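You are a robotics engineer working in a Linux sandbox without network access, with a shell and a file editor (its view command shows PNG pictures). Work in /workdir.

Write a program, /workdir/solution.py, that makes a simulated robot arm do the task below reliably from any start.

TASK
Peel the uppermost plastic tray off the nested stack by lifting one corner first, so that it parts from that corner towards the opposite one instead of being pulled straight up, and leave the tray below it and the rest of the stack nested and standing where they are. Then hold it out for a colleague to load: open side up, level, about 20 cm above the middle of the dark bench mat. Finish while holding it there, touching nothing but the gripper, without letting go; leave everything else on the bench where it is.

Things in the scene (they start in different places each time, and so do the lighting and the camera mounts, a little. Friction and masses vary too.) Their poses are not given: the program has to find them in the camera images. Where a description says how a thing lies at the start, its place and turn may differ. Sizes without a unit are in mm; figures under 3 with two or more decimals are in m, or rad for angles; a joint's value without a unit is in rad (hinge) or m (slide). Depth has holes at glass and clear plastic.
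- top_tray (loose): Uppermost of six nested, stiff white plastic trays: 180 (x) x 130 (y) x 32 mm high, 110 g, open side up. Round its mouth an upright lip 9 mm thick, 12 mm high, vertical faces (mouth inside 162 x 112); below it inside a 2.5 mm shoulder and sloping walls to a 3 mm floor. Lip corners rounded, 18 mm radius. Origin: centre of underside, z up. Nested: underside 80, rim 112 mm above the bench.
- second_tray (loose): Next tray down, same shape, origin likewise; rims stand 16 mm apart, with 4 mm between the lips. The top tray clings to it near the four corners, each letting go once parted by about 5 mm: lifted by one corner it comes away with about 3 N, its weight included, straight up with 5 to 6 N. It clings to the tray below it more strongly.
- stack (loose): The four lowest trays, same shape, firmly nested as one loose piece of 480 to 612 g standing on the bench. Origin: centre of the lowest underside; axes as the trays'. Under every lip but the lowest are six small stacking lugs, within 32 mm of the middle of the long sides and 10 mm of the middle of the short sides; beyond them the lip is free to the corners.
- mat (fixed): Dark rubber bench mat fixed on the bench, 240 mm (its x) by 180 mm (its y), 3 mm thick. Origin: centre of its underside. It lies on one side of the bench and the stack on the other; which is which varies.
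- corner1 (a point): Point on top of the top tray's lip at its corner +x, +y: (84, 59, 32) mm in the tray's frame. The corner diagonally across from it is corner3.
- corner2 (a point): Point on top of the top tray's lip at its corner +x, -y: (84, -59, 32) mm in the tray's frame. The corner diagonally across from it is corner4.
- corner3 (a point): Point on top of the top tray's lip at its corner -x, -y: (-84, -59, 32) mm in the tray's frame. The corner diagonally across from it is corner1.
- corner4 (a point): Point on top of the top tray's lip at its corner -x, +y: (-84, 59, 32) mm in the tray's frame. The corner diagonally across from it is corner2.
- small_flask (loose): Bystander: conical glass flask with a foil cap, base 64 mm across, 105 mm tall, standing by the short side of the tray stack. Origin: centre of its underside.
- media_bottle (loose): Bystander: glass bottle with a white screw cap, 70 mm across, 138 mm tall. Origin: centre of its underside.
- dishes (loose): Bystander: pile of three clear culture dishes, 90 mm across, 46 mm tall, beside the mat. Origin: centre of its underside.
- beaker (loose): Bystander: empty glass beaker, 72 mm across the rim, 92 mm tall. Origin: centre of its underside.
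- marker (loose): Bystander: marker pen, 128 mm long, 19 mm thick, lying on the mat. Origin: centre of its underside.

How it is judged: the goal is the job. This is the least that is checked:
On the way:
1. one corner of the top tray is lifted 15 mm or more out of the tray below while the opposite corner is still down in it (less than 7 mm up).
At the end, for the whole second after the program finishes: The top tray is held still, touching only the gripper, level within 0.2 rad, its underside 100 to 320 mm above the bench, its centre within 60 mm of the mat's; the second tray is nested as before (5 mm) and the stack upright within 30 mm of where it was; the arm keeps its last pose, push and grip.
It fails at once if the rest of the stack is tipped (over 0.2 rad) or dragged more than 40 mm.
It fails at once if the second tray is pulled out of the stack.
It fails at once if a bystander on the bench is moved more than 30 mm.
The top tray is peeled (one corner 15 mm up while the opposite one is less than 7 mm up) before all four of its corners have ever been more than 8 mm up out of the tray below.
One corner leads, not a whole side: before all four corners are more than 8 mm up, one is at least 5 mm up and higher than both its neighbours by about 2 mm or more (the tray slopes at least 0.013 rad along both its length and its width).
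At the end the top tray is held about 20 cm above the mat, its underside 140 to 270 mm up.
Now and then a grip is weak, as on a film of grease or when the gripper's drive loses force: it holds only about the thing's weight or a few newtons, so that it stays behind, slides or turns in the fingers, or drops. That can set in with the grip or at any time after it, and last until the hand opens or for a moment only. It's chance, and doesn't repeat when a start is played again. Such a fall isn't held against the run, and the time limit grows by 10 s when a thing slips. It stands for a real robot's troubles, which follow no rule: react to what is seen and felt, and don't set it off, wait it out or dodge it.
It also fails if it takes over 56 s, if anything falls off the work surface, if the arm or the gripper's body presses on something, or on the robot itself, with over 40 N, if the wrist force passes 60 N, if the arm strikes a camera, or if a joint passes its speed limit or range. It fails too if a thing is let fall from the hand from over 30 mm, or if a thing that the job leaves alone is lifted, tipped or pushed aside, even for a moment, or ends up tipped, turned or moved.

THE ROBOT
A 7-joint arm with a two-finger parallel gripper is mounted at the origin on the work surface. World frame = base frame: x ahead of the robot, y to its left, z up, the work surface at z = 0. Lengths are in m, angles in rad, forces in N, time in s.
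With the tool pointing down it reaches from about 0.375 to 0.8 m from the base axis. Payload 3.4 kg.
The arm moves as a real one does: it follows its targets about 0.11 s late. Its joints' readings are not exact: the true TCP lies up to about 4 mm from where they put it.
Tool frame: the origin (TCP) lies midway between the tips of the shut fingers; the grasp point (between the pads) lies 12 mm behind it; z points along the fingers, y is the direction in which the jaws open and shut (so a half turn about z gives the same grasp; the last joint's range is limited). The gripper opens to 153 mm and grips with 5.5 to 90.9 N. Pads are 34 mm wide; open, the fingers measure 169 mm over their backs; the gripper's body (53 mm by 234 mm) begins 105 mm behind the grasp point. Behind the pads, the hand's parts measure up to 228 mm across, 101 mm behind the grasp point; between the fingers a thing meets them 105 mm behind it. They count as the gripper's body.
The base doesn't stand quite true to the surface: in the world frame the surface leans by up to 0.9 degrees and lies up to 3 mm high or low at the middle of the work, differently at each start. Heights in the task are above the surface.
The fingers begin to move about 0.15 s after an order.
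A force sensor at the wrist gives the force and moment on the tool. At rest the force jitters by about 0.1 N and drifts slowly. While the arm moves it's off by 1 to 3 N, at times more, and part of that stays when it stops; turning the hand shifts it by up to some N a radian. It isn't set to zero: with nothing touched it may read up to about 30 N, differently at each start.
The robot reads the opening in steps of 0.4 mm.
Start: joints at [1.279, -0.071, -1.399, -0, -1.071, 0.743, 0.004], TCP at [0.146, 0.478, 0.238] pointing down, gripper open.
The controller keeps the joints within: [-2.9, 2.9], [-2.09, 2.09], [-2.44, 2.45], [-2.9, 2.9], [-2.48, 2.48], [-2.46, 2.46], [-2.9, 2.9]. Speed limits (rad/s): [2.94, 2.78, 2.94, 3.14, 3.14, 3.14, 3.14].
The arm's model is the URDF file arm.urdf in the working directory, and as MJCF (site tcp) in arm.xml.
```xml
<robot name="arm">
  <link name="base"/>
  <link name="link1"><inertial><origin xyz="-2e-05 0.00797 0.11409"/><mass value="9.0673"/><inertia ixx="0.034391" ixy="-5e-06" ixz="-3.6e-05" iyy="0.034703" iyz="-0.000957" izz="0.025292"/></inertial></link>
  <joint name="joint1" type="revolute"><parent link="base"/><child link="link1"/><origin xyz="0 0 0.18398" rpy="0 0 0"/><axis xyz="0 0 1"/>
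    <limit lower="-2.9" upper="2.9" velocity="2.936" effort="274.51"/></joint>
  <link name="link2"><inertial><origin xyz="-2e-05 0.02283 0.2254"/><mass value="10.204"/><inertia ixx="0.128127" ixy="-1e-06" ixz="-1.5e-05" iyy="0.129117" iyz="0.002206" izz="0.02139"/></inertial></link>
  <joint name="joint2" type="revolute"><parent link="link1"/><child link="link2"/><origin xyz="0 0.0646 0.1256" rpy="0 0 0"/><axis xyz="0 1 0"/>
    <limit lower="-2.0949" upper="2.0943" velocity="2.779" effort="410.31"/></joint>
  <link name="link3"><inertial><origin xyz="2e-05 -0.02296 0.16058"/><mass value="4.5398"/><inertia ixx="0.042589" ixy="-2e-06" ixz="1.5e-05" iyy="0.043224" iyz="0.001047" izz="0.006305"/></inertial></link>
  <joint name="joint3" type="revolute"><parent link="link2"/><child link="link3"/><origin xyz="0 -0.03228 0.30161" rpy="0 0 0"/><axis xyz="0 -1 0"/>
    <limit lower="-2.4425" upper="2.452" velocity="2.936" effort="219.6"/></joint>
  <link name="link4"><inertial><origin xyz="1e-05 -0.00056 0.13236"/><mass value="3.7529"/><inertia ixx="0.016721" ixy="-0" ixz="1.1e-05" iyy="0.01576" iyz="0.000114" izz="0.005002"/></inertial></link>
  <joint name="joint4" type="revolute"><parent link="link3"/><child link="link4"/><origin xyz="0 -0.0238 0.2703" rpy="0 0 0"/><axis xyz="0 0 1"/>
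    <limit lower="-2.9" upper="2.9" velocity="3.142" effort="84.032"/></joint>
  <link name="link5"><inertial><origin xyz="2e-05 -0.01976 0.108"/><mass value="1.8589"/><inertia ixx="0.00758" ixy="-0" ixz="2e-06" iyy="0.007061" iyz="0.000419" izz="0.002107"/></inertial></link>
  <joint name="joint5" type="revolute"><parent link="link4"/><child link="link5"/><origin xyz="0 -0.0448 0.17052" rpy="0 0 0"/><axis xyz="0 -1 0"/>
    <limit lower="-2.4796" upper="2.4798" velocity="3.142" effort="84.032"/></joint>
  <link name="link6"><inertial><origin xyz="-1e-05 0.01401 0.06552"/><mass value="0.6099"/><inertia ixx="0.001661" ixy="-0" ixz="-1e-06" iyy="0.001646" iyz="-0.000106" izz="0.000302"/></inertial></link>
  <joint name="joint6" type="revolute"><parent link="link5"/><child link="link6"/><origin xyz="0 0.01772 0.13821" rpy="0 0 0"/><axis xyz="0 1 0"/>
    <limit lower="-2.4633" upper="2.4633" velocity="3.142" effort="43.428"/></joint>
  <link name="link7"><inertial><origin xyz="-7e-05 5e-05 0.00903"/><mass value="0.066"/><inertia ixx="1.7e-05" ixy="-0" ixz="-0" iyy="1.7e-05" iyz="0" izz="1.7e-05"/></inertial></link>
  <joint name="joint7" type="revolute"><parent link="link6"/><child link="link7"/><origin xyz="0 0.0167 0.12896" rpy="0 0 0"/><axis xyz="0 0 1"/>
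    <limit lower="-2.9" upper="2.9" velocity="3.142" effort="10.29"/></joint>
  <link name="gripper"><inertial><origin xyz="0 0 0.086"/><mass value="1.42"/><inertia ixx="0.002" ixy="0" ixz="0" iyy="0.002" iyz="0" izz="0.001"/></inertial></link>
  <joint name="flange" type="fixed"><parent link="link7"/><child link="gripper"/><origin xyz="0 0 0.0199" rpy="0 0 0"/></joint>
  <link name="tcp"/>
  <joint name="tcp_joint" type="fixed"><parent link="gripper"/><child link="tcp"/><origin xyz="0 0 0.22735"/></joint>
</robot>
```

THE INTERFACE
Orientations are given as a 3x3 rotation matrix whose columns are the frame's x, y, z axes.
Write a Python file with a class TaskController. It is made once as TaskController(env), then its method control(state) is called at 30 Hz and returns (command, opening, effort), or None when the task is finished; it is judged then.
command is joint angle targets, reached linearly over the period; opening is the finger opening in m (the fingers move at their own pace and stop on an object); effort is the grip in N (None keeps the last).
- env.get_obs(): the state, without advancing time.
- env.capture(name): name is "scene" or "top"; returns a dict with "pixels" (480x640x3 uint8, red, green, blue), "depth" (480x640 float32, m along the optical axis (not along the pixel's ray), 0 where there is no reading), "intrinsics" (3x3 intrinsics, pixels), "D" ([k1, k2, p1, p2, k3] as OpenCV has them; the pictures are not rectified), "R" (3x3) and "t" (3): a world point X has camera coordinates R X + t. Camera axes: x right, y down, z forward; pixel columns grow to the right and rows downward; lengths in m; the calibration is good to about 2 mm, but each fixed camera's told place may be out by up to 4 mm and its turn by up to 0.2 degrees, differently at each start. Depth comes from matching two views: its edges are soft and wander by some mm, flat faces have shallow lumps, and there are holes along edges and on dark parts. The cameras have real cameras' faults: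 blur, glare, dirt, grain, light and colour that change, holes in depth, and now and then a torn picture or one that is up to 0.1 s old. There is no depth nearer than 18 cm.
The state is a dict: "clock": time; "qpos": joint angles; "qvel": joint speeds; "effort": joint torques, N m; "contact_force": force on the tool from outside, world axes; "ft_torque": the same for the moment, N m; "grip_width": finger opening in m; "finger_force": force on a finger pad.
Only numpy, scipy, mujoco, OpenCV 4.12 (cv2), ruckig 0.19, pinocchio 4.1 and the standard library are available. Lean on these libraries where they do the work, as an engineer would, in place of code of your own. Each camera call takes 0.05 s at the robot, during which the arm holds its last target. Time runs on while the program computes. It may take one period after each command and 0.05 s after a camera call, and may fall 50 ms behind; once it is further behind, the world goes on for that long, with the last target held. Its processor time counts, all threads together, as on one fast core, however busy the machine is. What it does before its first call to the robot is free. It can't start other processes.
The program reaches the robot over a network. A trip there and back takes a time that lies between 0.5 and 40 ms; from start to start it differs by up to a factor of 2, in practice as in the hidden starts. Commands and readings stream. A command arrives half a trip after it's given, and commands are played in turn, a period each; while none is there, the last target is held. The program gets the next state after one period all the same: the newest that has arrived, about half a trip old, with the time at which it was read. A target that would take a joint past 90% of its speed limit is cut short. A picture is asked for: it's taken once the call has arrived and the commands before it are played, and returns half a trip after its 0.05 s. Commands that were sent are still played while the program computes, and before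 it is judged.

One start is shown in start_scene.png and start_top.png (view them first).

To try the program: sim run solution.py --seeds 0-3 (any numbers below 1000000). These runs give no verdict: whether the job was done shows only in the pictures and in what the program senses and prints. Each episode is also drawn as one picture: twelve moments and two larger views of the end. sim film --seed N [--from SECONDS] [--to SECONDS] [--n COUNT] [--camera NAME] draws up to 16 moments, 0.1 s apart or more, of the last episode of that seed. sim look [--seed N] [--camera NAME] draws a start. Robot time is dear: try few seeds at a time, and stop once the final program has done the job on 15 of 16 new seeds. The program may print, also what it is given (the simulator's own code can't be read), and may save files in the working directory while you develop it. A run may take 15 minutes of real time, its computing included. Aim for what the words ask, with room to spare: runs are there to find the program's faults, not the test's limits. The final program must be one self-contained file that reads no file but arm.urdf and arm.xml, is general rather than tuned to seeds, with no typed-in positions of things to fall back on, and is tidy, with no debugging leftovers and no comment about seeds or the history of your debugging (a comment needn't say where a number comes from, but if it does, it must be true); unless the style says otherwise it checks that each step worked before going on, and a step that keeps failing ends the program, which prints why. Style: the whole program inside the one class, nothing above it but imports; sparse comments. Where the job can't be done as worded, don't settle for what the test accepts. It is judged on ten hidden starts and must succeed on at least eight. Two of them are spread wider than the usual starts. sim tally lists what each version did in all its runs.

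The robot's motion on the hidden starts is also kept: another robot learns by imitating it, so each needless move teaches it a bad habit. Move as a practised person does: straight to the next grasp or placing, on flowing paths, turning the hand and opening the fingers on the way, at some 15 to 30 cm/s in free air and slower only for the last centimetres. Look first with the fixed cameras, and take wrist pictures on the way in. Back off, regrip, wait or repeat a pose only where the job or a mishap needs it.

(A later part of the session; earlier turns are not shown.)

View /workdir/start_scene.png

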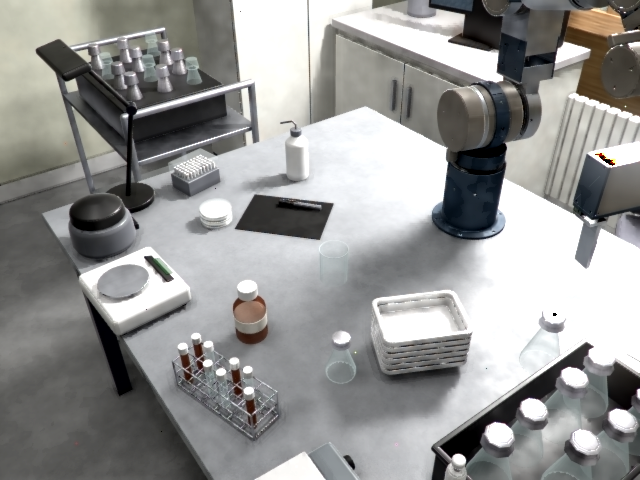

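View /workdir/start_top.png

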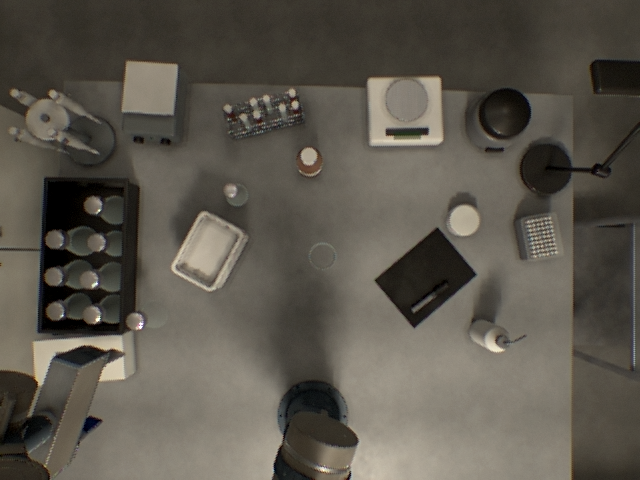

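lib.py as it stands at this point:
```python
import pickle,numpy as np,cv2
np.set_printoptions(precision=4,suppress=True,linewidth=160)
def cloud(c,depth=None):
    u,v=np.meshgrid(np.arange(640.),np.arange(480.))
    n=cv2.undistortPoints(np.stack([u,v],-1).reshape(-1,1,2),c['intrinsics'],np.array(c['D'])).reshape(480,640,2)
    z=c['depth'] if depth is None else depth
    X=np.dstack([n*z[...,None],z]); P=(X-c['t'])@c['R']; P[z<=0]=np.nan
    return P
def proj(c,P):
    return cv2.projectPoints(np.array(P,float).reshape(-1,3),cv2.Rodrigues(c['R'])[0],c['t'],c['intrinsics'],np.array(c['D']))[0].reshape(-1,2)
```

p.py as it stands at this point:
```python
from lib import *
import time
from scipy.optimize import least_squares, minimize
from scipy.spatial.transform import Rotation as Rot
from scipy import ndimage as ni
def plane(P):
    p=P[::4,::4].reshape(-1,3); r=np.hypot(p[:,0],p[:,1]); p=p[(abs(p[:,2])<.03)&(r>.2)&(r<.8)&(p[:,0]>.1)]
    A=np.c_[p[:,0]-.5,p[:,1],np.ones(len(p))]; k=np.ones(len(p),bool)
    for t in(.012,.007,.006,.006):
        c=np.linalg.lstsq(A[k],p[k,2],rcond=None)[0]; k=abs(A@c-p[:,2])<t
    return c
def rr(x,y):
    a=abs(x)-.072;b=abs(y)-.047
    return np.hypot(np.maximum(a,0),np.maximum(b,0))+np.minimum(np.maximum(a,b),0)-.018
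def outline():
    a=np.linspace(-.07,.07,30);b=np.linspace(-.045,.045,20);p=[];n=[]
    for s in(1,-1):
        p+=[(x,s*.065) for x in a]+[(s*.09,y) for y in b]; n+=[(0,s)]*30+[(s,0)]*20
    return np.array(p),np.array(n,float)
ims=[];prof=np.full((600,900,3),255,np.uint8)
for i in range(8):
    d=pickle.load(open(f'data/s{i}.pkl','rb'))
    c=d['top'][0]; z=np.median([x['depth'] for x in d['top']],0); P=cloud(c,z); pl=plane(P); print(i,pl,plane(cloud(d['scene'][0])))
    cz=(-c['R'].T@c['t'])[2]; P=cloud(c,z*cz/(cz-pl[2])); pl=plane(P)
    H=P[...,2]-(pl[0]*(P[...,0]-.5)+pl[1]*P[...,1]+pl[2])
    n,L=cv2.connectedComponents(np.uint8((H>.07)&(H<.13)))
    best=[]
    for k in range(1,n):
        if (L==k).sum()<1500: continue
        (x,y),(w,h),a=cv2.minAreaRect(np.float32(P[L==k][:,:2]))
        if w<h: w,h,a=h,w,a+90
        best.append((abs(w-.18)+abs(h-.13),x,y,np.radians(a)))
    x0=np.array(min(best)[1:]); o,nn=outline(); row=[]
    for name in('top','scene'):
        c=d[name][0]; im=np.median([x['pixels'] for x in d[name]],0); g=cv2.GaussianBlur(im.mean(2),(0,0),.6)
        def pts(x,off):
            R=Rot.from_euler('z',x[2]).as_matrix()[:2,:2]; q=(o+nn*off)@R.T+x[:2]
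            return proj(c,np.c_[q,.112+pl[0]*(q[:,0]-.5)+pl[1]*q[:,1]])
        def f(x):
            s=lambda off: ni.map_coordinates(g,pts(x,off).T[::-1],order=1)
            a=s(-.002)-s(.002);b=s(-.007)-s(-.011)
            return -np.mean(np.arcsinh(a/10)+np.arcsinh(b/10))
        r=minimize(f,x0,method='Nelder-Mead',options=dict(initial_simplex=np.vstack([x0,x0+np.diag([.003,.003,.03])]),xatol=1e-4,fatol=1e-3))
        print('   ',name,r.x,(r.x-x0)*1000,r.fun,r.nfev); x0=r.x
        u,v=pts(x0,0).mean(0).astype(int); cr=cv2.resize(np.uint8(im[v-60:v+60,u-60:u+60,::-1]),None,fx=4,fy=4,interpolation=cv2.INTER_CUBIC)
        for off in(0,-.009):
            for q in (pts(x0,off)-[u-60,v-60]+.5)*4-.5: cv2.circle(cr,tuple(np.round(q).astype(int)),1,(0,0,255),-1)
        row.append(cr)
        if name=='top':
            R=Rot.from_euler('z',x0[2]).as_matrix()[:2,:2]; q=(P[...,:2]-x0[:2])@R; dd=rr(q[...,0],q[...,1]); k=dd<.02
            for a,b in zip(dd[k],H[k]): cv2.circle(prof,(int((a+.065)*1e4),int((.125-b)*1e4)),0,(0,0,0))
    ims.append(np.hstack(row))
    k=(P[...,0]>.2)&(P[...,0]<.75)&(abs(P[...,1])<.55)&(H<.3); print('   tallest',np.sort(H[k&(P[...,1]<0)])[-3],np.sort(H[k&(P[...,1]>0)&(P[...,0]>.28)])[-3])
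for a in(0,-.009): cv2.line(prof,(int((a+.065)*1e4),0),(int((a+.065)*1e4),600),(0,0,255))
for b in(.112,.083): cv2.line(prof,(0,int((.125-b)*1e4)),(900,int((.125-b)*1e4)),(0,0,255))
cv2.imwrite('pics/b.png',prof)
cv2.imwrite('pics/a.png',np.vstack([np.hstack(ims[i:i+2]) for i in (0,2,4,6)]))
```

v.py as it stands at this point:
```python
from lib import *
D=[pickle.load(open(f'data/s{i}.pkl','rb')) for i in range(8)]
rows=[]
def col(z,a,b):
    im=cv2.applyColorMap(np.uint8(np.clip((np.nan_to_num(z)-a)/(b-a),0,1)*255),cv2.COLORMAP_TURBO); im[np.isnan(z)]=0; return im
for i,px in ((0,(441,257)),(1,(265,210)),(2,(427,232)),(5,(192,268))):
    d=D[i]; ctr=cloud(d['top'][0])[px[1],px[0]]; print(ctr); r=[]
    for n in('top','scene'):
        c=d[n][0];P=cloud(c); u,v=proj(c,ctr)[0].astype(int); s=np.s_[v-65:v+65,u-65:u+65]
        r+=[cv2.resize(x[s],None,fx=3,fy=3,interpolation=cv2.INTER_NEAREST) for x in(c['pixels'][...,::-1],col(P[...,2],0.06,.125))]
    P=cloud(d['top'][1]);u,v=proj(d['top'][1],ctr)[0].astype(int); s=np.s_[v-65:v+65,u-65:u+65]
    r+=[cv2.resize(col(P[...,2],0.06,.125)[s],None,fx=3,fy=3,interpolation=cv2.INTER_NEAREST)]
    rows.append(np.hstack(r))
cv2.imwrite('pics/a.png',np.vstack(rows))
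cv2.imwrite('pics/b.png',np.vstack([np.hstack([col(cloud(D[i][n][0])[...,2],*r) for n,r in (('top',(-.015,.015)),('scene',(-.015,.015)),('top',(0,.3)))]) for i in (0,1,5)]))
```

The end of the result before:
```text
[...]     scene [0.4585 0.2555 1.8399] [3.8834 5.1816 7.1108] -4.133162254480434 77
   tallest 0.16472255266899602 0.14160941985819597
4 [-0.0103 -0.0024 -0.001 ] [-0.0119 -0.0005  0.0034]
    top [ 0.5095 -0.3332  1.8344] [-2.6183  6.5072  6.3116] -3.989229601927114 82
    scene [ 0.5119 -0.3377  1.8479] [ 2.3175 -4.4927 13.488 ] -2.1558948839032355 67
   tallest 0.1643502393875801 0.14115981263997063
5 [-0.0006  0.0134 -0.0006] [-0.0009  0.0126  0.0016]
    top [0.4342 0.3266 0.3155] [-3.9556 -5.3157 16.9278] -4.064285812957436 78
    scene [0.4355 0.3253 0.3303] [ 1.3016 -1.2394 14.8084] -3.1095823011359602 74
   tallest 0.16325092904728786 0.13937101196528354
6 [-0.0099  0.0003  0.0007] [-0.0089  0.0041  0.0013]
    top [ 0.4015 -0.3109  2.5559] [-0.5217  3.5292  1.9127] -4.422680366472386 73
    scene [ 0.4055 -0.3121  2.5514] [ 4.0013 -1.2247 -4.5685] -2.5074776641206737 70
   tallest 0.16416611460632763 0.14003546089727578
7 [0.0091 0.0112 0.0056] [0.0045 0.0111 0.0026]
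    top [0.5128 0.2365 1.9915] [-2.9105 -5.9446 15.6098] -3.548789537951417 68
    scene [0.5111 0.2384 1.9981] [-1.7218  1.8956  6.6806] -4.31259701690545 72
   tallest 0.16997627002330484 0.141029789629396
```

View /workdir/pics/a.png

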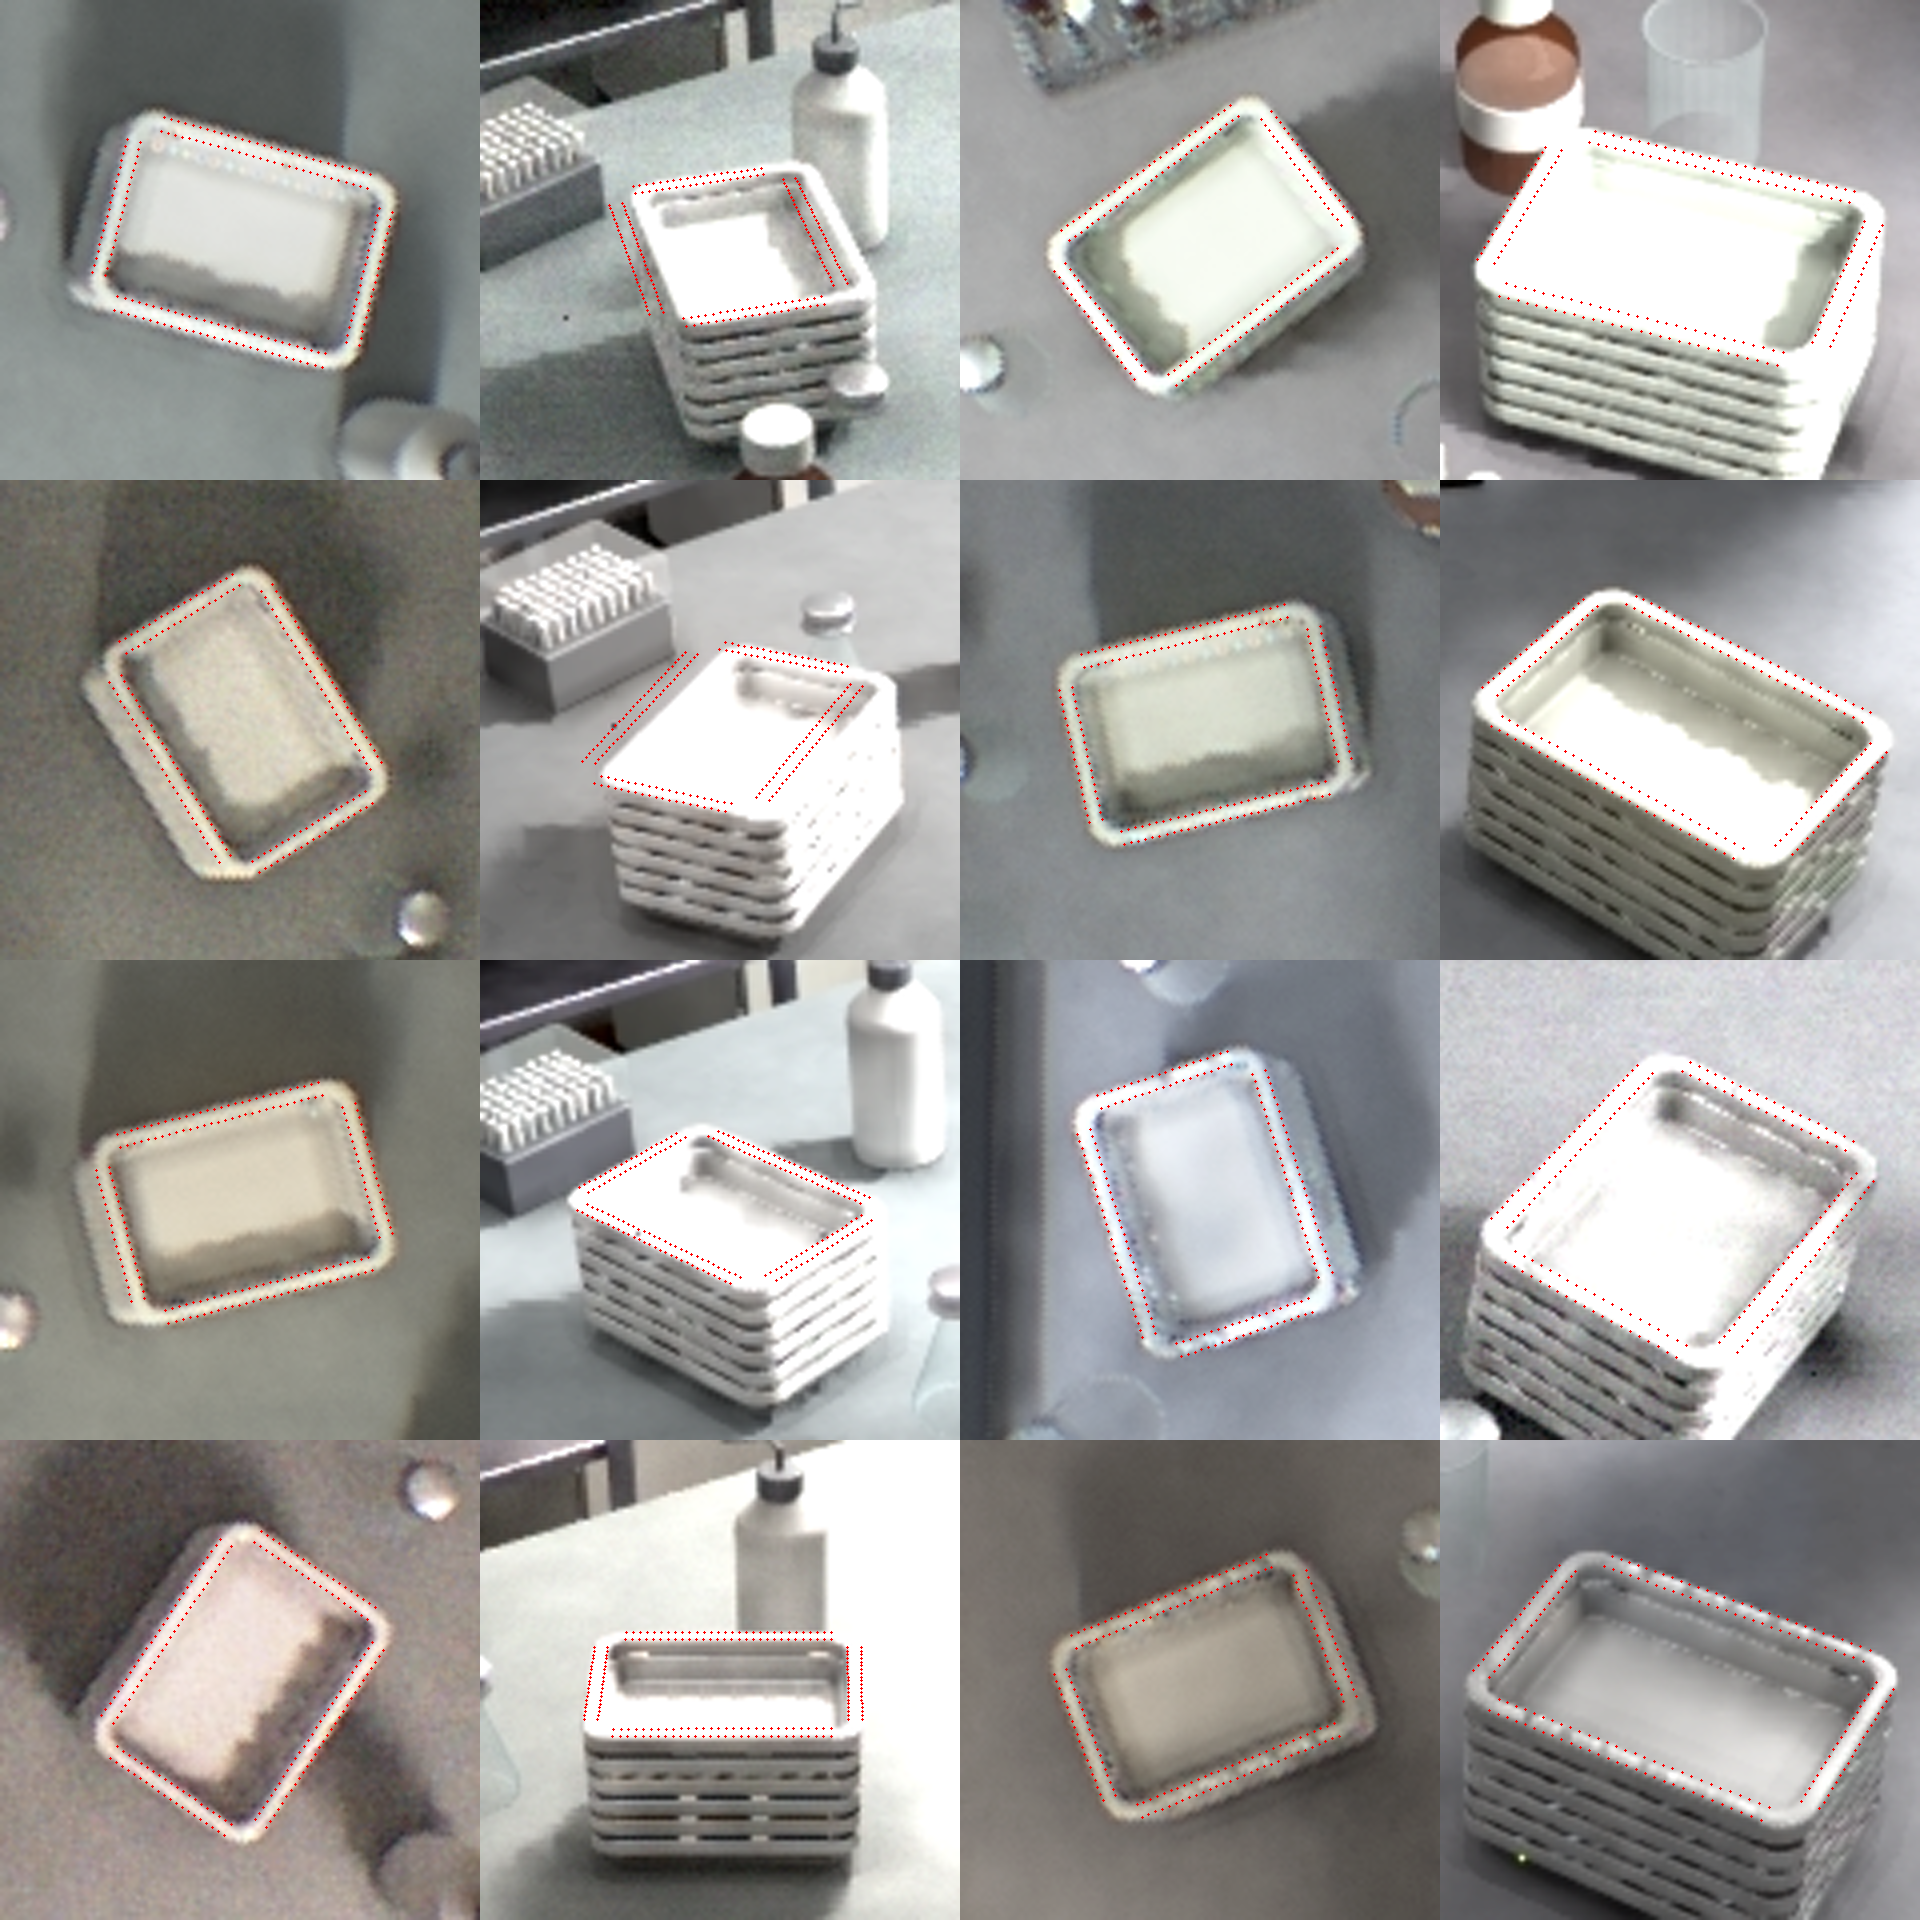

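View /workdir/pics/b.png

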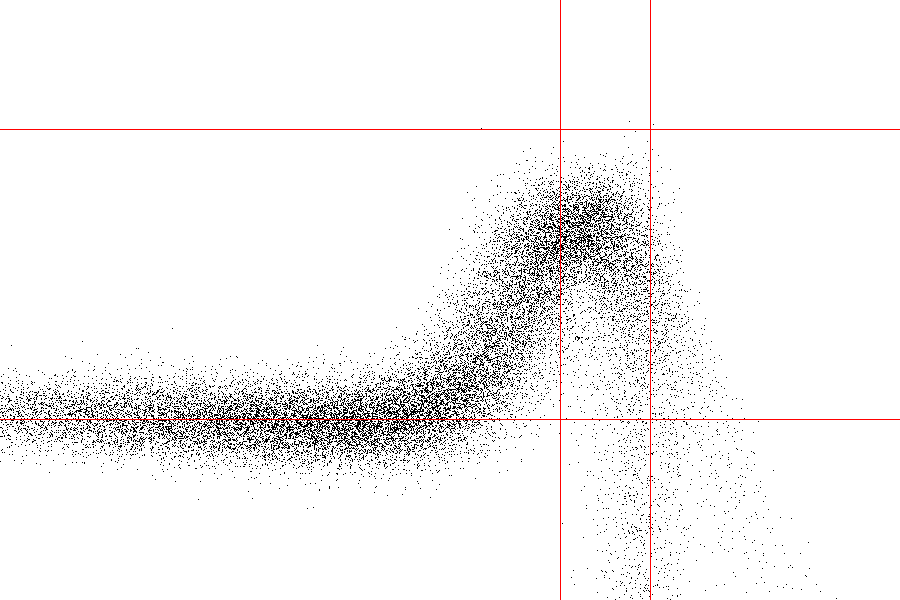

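```bash
cd /workdir; cat > solution.py <<'E'
import cv2
import mujoco
import numpy as np
import ruckig
from scipy import ndimage
from scipy.interpolate import BSpline
from scipy.optimize import minimize
from scipy.spatial.transform import Rotation


class TaskController:
    """Grips the top tray's lip across its width, peels it by one corner and holds it over the mat."""

    DT = 1 / 30
    HALF = np.array([0.090, 0.065])
    RADIUS, LIP, HEIGHT, FLOOR, NESTED_RIM = 0.018, 0.009, 0.032, 0.003, 0.112
    MAT_HALF = np.array([0.120, 0.090])
    HOLD_HEIGHT = 0.203
    OPEN, PROBE, SHUT, GRIP = 0.153, 0.120, 0.122, 40.0
    BITE = 0.011
    PEEL_ANGLE = 0.125
    CELL, ORIGIN, GRID = 0.004, np.array([0.05, -0.70]), (210, 350)
    DOWN = np.diag([1.0, -1.0, -1.0])

    class Failed(Exception):
        pass

    def __init__(self, env):
        self.env = env
        self.model = mujoco.MjModel.from_xml_path("arm.xml")
        self.data = mujoco.MjData(self.model)
        self.rays = {}
        self.state = env.get_obs()
        self.q = np.array(self.state["qpos"])
        self.pos, self.rot = self.fk(self.q)
        self.opening = self.OPEN
        self.job = self.run()

    def control(self, state):
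        self.state = state
        try:
            return next(self.job, None)
        except self.Failed as why:
            print("Stopped:", why)
            return None

    def run(self):
        view = self.look("top", 3)
        self.fit_bench(view)
        rim, axes = self.find_tray(view, True)
        mat = self.find_mat(view)
        print(rim, mat)
        yield from self.grasp(rim, axes)
        yield from self.peel(mat)
        yield from self.carry(mat)

    def grasp(self, rim, axes):
        up = axes[:, 2]
        rot = axes @ self.DOWN
        if rot[:, 0] @ self.swung(rim)[:, 0] < 0:
            rot = rot * [-1, -1, 1]
        self.opening = self.PROBE
        end = rim + 0.010 * up
        over = rim + 0.11 * up
        self.phase = 'approach'
        yield from self.glide([*self.arc(self.pos, over), rim + 0.06 * up, end], rot, end_speed=0.012, turn=(0, 0.8))
        self.phase = 'touch'
        forces = []
        while True:
            forces.append(self.state["contact_force"] @ up)
            if len(forces) > 4 and forces[-1] - np.median(forces[-8:-1]) > 2:
                break
            if (self.pos - rim) @ up < -0.014:
                raise self.Failed("no rim")
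            yield self.command(self.pos - 0.012 * self.DT * up, rot)
        touch = self.fk(self.state["qpos"])[0]
        print('touch', (touch - rim) * 1000)
        self.phase = 'open'
        self.opening = self.OPEN
        for _ in range(10):
            yield self.command(touch + 0.001 * up, rot)
        self.phase = 'down'
        yield from self.glide([self.pos, touch - self.BITE * up], rot, speed=0.05)
        self.phase = 'close'
        for _ in range(45):
            self.opening = max(self.SHUT, self.opening - 0.001)
            yield self.command(self.pos, rot)

    def peel(self, mat):
        self.phase = 'peel'
        pos, rot = self.pos, self.rot
        corner = rot[:, :2] @ (np.sign((mat - pos) @ rot[:, :2]) * (self.HALF - 0.006))
        axis = np.cross(self.up, corner) / np.linalg.norm(corner)
        for angle in self.profile(self.PEEL_ANGLE, 0.15, 0.6):
            turn = Rotation.from_rotvec(angle * axis).as_matrix()
            yield self.command(pos + corner - turn @ corner, turn @ rot)
        for _ in range(5):
            yield self.command(self.pos, self.rot)
        self.look("scene", 1)

    def carry(self, mat):
        self.phase = 'carry'
        goal = mat + (self.HOLD_HEIGHT + self.HEIGHT - self.BITE) * self.up
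        over = np.r_[self.pos[:2], goal[2] + 0.01]
        rot = self.frame(self.swung(goal)[:, 0], self.up) @ self.DOWN
        yield from self.glide([self.pos, (self.pos + over) / 2, *self.arc(over, goal)], rot, turn=(0.1, 1))
        for _ in range(10):
            yield self.command(self.pos, self.rot)
        self.look("scene", 1)
        self.look("top", 1)

    # Motion

    def fk(self, q):
        self.data.qpos[:] = q
        mujoco.mj_kinematics(self.model, self.data)
        site = self.data.site("tcp")
        return site.xpos.copy(), site.xmat.reshape(3, 3).copy()

    def command(self, pos, rot):
        q, jac = self.q, np.zeros((6, 7))
        low, high = self.model.jnt_range.T
        for _ in range(4):
            p, r = self.fk(q)
            error = np.r_[pos - p, Rotation.from_matrix(rot @ r.T).as_rotvec()]
            mujoco.mj_comPos(self.model, self.data)
            mujoco.mj_jacSite(self.model, self.data, jac[:3], jac[3:], self.model.site("tcp").id)
            step = jac.T @ np.linalg.solve(jac @ jac.T + 1e-5 * np.eye(6), error)
            q = np.clip(q + step, low + 0.05, high - 0.05)
        if np.linalg.norm(error) > 0.005:
            raise self.Failed("the pose is out of reach")
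        self.q, self.pos, self.rot = q, pos, rot
        return q, self.opening, self.GRIP

    def profile(self, length, speed, accel, end_speed=0.0):
        """Jerk-limited progress from 0 to length, one value per period."""
        request, path = ruckig.InputParameter(1), ruckig.Trajectory(1)
        request.current_position, request.target_position = [0.0], [length]
        request.target_velocity = [end_speed]
        request.max_velocity, request.max_acceleration, request.max_jerk = [speed], [accel], [5 * accel]
        ruckig.Ruckig(1).calculate(request, path)
        times = np.linspace(0, path.duration, int(path.duration / self.DT) + 2)[1:]
        return [path.at_time(t)[0][0] for t in times]

    def glide(self, points, rot, speed=0.28, end_speed=0.0, turn=(0, 1)):
        """Follows a spline with these control points, turning to rot over the share `turn` of the way."""
        degree = min(3, len(points) - 1)
        knots = np.r_[[0] * degree, np.linspace(0, 1, len(points) - degree + 1), [1] * degree]
        curve = BSpline(knots, np.array(points), degree)(np.linspace(0, 1, 600))
        along = np.r_[0, np.cumsum(np.linalg.norm(np.diff(curve, axis=0), axis=1))]
        start = self.rot
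        twist = Rotation.from_matrix(self.swung(curve[-1]).T @ rot).as_rotvec()
        speed = min(speed, 1.2 * along[-1] * (turn[1] - turn[0]) / (np.linalg.norm(twist) + 1e-6))
        for s in self.profile(along[-1], speed, 0.6, end_speed):
            pos = np.array([np.interp(s, along, c) for c in curve.T])
            u = np.interp(s / along[-1], turn, (0, 1))
            swing = self.yaw(self.bearing(pos) - self.bearing(curve[0]))
            yield self.command(pos, swing @ start @ Rotation.from_rotvec(u * u * (3 - 2 * u) * twist).as_matrix())

    def arc(self, a, b):
        """Points from a to b that curve round the base."""
        ends = [(np.hypot(*p[:2]), self.bearing(p), p[2]) for p in (a, b)]
        count = 2 + int(np.linalg.norm(b - a) / 0.15)
        return [np.array([r * np.cos(t), r * np.sin(t), z]) for r, t, z in np.linspace(*ends, count)]

    def swung(self, goal):
        """The hand's orientation if the base alone turned towards goal."""
        return self.yaw(self.bearing(goal) - self.bearing(self.pos)) @ self.rot

    @staticmethod
    def bearing(p):
        return np.arctan2(p[1], p[0])

    @staticmethod
    def yaw(angle):
        return Rotation.from_euler("z", angle).as_matrix()

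    @staticmethod
    def frame(x, z):
        y = np.cross(z, x)
        y /= np.linalg.norm(y)
        return np.column_stack([np.cross(y, z), y, z])

    # Vision

    def look(self, name, count):
        """The median of some pictures, with a world point for each pixel (NaN without depth)."""
        shots = [self.env.capture(name) for _ in range(count)]
        view = dict(shots[0], D=np.array(shots[0]["D"], float))
        if name not in self.rays:
            pixels = np.mgrid[:640, :480].T.reshape(-1, 1, 2).astype(np.float32)
            flat = cv2.undistortPoints(pixels, view["intrinsics"], view["D"])
            self.rays[name] = cv2.convertPointsToHomogeneous(flat).reshape(480, 640, 3)
        depth = np.median([s["depth"] for s in shots], axis=0)
        depth[depth <= 0] = np.nan
        view["grey"] = np.median([cv2.cvtColor(s["pixels"], cv2.COLOR_RGB2GRAY) for s in shots], axis=0)
        view["eye"] = -view["t"] @ view["R"]
        view["points"] = (self.rays[name] * depth[..., None]) @ view["R"] + view["eye"]
        return view

    @staticmethod
    def sample(view, image, points):
        rvec = cv2.Rodrigues(view["R"])[0]
        uv = cv2.projectPoints(points.reshape(-1, 3), rvec, view["t"], view["intrinsics"], view["D"])[0]
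        return ndimage.map_coordinates(image, uv[:, 0].T[::-1], order=1, mode="nearest").reshape(points.shape[:-1])

    @staticmethod
    def fit_plane(points):
        """Robust plane: a point on it, its upward normal and the number of points that agree."""
        keep = points
        for band in (0.015, 0.008, 0.006, 0.006):
            centre = keep.mean(axis=0)
            normal = np.linalg.eigh(np.cov(keep.T))[1][:, 0]
            keep = points[abs((points - centre) @ normal) < band]
            if len(keep) < 10:
                break
        return centre, normal * np.sign(normal[2]), len(keep)

    def fit_bench(self, view):
        """Depth gives the bench's lean; its offset is mostly the camera's bias and is scaled away."""
        p = view["points"][::4, ::4].reshape(-1, 3)
        reach = np.hypot(p[:, 0], p[:, 1])
        centre, self.up, _ = self.fit_plane(p[(abs(p[:, 2]) < 0.03) & (reach < 0.85) & (p[:, 0] > 0.2)])
        self.bench = centre * [1, 1, 0]
        eye = view["eye"]
        view["points"] = eye + (view["points"] - eye) * eye[2] / (eye[2] - centre[2])

    def height(self, points):
        return (points - self.bench) @ self.up

    def at_height(self, points, height):
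        return points + np.multiply.outer(height - self.height(points), [0, 0, 1])

    def edge_distance(self, xy, half, radius):
        """Signed distance to a rounded rectangle, negative inside."""
        d = abs(xy) - half + radius
        return np.linalg.norm(np.maximum(d, 0), axis=-1) + np.minimum(d.max(axis=-1), 0) - radius

    def match(self, chart, half, radius, plus, minus):
        """Place and turn of a rectangle at which the chart's mean differs most between two bands along its edge."""
        n = int((np.linalg.norm(half) + 0.02) / self.CELL)
        xy = np.moveaxis(np.mgrid[-n:n + 1, -n:n + 1], 0, -1) * self.CELL
        found = []
        for angle in np.radians(np.arange(0, 180, 6)):
            d = self.edge_distance(xy @ self.yaw(angle)[:2, :2], half, radius)
            a, b = ((d > low) & (d < high) for low, high in (plus, minus))
            score = cv2.filter2D(np.float32(chart), -1, np.float32(a / a.sum() - b / b.sum()))
            cell = np.unravel_index(score.argmax(), score.shape)
            found.append((score[cell], *(self.ORIGIN + self.CELL * np.array(cell)), angle))
        score, x, y, angle = max(found)
        return score, np.array([x, y, 0]), angle

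    def find_mat(self, view):
        cells = np.moveaxis(np.indices(self.GRID), 0, -1) * self.CELL + self.ORIGIN
        cells = self.at_height(np.dstack([cells, np.zeros(self.GRID)]), 0)
        clutter = abs(self.height(view["points"])) > 0.025
        shade = np.log(view["grey"] + 10)
        bare = np.median(shade[~clutter])
        dark = np.where(clutter, 0, np.clip(bare - shade, 0, 1))
        score, centre, _ = self.match(self.sample(view, dark, cells), self.MAT_HALF, 0, (-0.025, -0.003), (0.003, 0.02))
        print('mat', score)
        if score < 0.2:
            raise self.Failed("the mat is not to be seen")
        return self.at_height(centre, 0)

    def find_tray(self, view, nested):
        """Centre of the rim and the axes of an upright tray."""
        p = view["points"].reshape(-1, 3)
        p = p[abs(self.height(p) - 0.08) < 0.1]
        cells = np.round((p[:, :2] - self.ORIGIN) / self.CELL).astype(int)
        inside = ((cells >= 0) & (cells < self.GRID)).all(axis=1)
        chart = np.zeros(self.GRID, np.float32)
        np.maximum.at(chart, tuple(cells[inside].T), np.float32(self.height(p[inside])))
        chart = cv2.morphologyEx(chart, cv2.MORPH_CLOSE, np.ones((3, 3)))
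        ridges = cv2.morphologyEx(chart, cv2.MORPH_TOPHAT, cv2.getStructuringElement(cv2.MORPH_ELLIPSE, (11, 11)))
        score, centre, angle = self.match(np.minimum(ridges / 0.012, 1), self.HALF, self.RADIUS, (-0.013, -0.002), (-1, -0.025))
        local = (p - centre) @ self.yaw(angle)
        floor, normal, _ = self.fit_plane(p[self.edge_distance(local[:, :2], self.HALF, self.RADIUS) < -0.028])
        centre[2] = (floor - centre) @ normal / normal[2]
        rim = centre + [0, 0, (self.HEIGHT - self.FLOOR) / normal[2]]
        print('tray', score, self.height(rim), normal - self.up)
        if nested:
            rim, normal = self.at_height(rim, self.NESTED_RIM), self.up
        return self.fit_lip(view, rim, self.frame(self.yaw(angle)[:, 0], normal))

    def fit_lip(self, view, rim, axes):
        """Slides and turns the outline in its plane onto the bright band that the lip makes in the picture."""
        grey = cv2.GaussianBlur(view["grey"], (0, 0), 0.6)
        normals = np.repeat([[1, 0, 0], [-1, 0, 0], [0, 1, 0], [0, -1, 0]], 25, axis=0)
        spread = np.tile(np.linspace(-0.72, 0.72, 25), 4)[:, None] * normals[:, [1, 0, 2]]
        edge = (normals + spread) * np.r_[self.HALF, 0]
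        lines = edge + np.multiply.outer([0.002, -0.002, 0.002 - self.LIP, -0.002 - self.LIP], normals)

        def pose(x):
            return rim + axes[:, :2] @ x[:2] * 0.003, axes @ self.yaw(0.03 * x[2])

        def cost(x):
            p, r = pose(x)
            outside, outer, inner, inside = self.sample(view, grey, lines @ r.T + p) / 10
            return -np.mean(np.arcsinh(outer - outside) + np.arcsinh(inner - inside))

        start = min(np.mgrid[-1:2, -1:2, -1:2].reshape(3, -1).T * 1.3, key=cost)
        options = dict(initial_simplex=np.vstack([start, start + 0.5 * np.eye(3)]), xatol=0.03, fatol=0.01)
        fit = minimize(cost, start, method="Nelder-Mead", options=options)
        print('lip', fit.x, fit.fun)
        return pose(fit.x)
E
cat > wrap.txt <<'E'

import pickle, time
np.set_printoptions(precision=4,suppress=True)
Base=TaskController
class TaskController(Base):
    def __init__(s,env):
        s.log=[];s.shots=[];s.phase='look'
        class E:
            get_obs=staticmethod(env.get_obs)
            def capture(_,n):
                c=env.capture(n); s.shots.append((s.state['clock'],n,c,s.pos,s.rot)); return c
        super().__init__(E())
    def control(s,st):
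        r=super().control(st)
        g=s.job;names=[]
        while g is not None and hasattr(g,'gi_code'): names.append(g.gi_code.co_name); g=g.gi_yieldfrom
        s.log.append(dict(st,pos=s.pos,rot=s.rot,op=s.opening,phase=s.phase+':'+'/'.join(names[1:]),tcp=s.fk(st['qpos'])[0]))
        if r is None:
            k='/workdir/data/r%d.pkl'%(time.time()*1000%1e8); print('LOG',k)
            pickle.dump((s.log,s.shots),open(k,'wb'))
        return r
E
cat > t.py <<'E'
from lib import *
import time
from solution import TaskController as T
for i in range(8):
    d=pickle.load(open(f'data/s{i}.pkl','rb'))
    class E:
        k=0
        def get_obs(s): return d['st']
        def capture(s,n): s.k+=1; return d[n][s.k%3]
    c=T(E()); t=time.process_time(); c.control(d['st']); print(i,time.process_time()-t)
E
cat > show.py <<'E'
from lib import *
import sys
log,sh=pickle.load(open('data/r%s.pkl'%sys.argv[1],'rb')); a,b=map(float,sys.argv[2:4]); st=int(sys.argv[4]) if len(sys.argv)>4 else 1
L=[l for l in log if a<=l['clock']<=b]; f0=L[0]['contact_force'];t0=L[0]['ft_torque']
for l in L[::st]:
    R=l['rot']*[1,-1,-1]
    print('%.2f %-22s z %.1f %.1f y %.1f op %.1f w %.1f ff %.1f F %5.1f %5.1f %5.1f T %5.2f %5.2f %5.2f'%(l['clock'],l['phase'],l['pos'][2]*1e3,l['tcp'][2]*1e3,(l['tcp']-L[0]['tcp'])@R[:,1]*1e3,l['op']*1e3,l['grip_width']*1e3,l['finger_force'],*((l['contact_force']-f0)@R),*((l['ft_torque']-t0)@R)))
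E
python t.py
```

```text
tray 0.8799384 0.11214415437626556 [ 0.001  -0.0027 -0.    ]
lip [-1.0393  1.0095  1.3314] -4.501849571287374
mat 0.5836839
[ 0.4662 -0.342   0.1089] [0.438  0.208  0.0026]
0 0.9422991449999999
tray 0.85232365 0.11233783131087871 [ 0.0017  0.0138 -0.0001]
lip [ 0.2288 -0.3052 -0.0449] -4.279512681799355
mat 0.9089563
[0.5983 0.1411 0.1109] [ 0.43   -0.332  -0.0004]
1 0.9364300919999999
tray 0.8246976 0.11238562176859253 [-0.0111 -0.0164 -0.0005]
lip [0.5359 1.0495 1.119 ] -4.051701339572648
mat 0.91528904
[ 0.5418 -0.3085  0.1092] [0.422  0.32   0.0038]
2 0.9372218980000002
tray 0.8308707 0.11186588364426076 [-0.0178 -0.0061 -0.0004]
lip [-0.2537  1.2721 -1.7698] -4.15760108433181
mat 0.89183664
[0.4546 0.2501 0.1126] [ 0.394  -0.196  -0.0015]
3 0.9328482829999998
tray 0.843471 0.11170243399813432 [-0.0177  0.0022  0.    ]
lip [1.167  1.2671 1.7928] -4.023277771200121
mat 0.87685883
[ 0.5096 -0.3334  0.1122] [ 0.494   0.152  -0.0007]
4 0.9168797469999994
tray 0.85956293 0.11115184261960219 [ 0.0132  0.0081 -0.    ]
lip [-1.3824 -0.1448  0.1829] -4.11905906292214
mat 0.7947287
[0.4342 0.3263 0.1174] [ 0.442  -0.188  -0.0015]
5 0.9246746130000005
tray 0.8951377 0.1122932353976143 [ 0.0121  0.0106 -0.0002]
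lip [ 0.2987 -0.2074  1.3527] -4.437764439457034
mat 0.8987448
[ 0.4016 -0.311   0.1127] [ 0.502   0.272  -0.0001]
6 0.9286809920000003
tray 0.8733842 0.11142626043723033 [-0.0108  0.0237 -0.0002]
lip [-0.9131  0.9227  0.0995] -3.6061264214372346
mat 0.9402424
[0.5126 0.2364 0.116 ] [ 0.41   -0.232  -0.0023]
7 0.929725275
```

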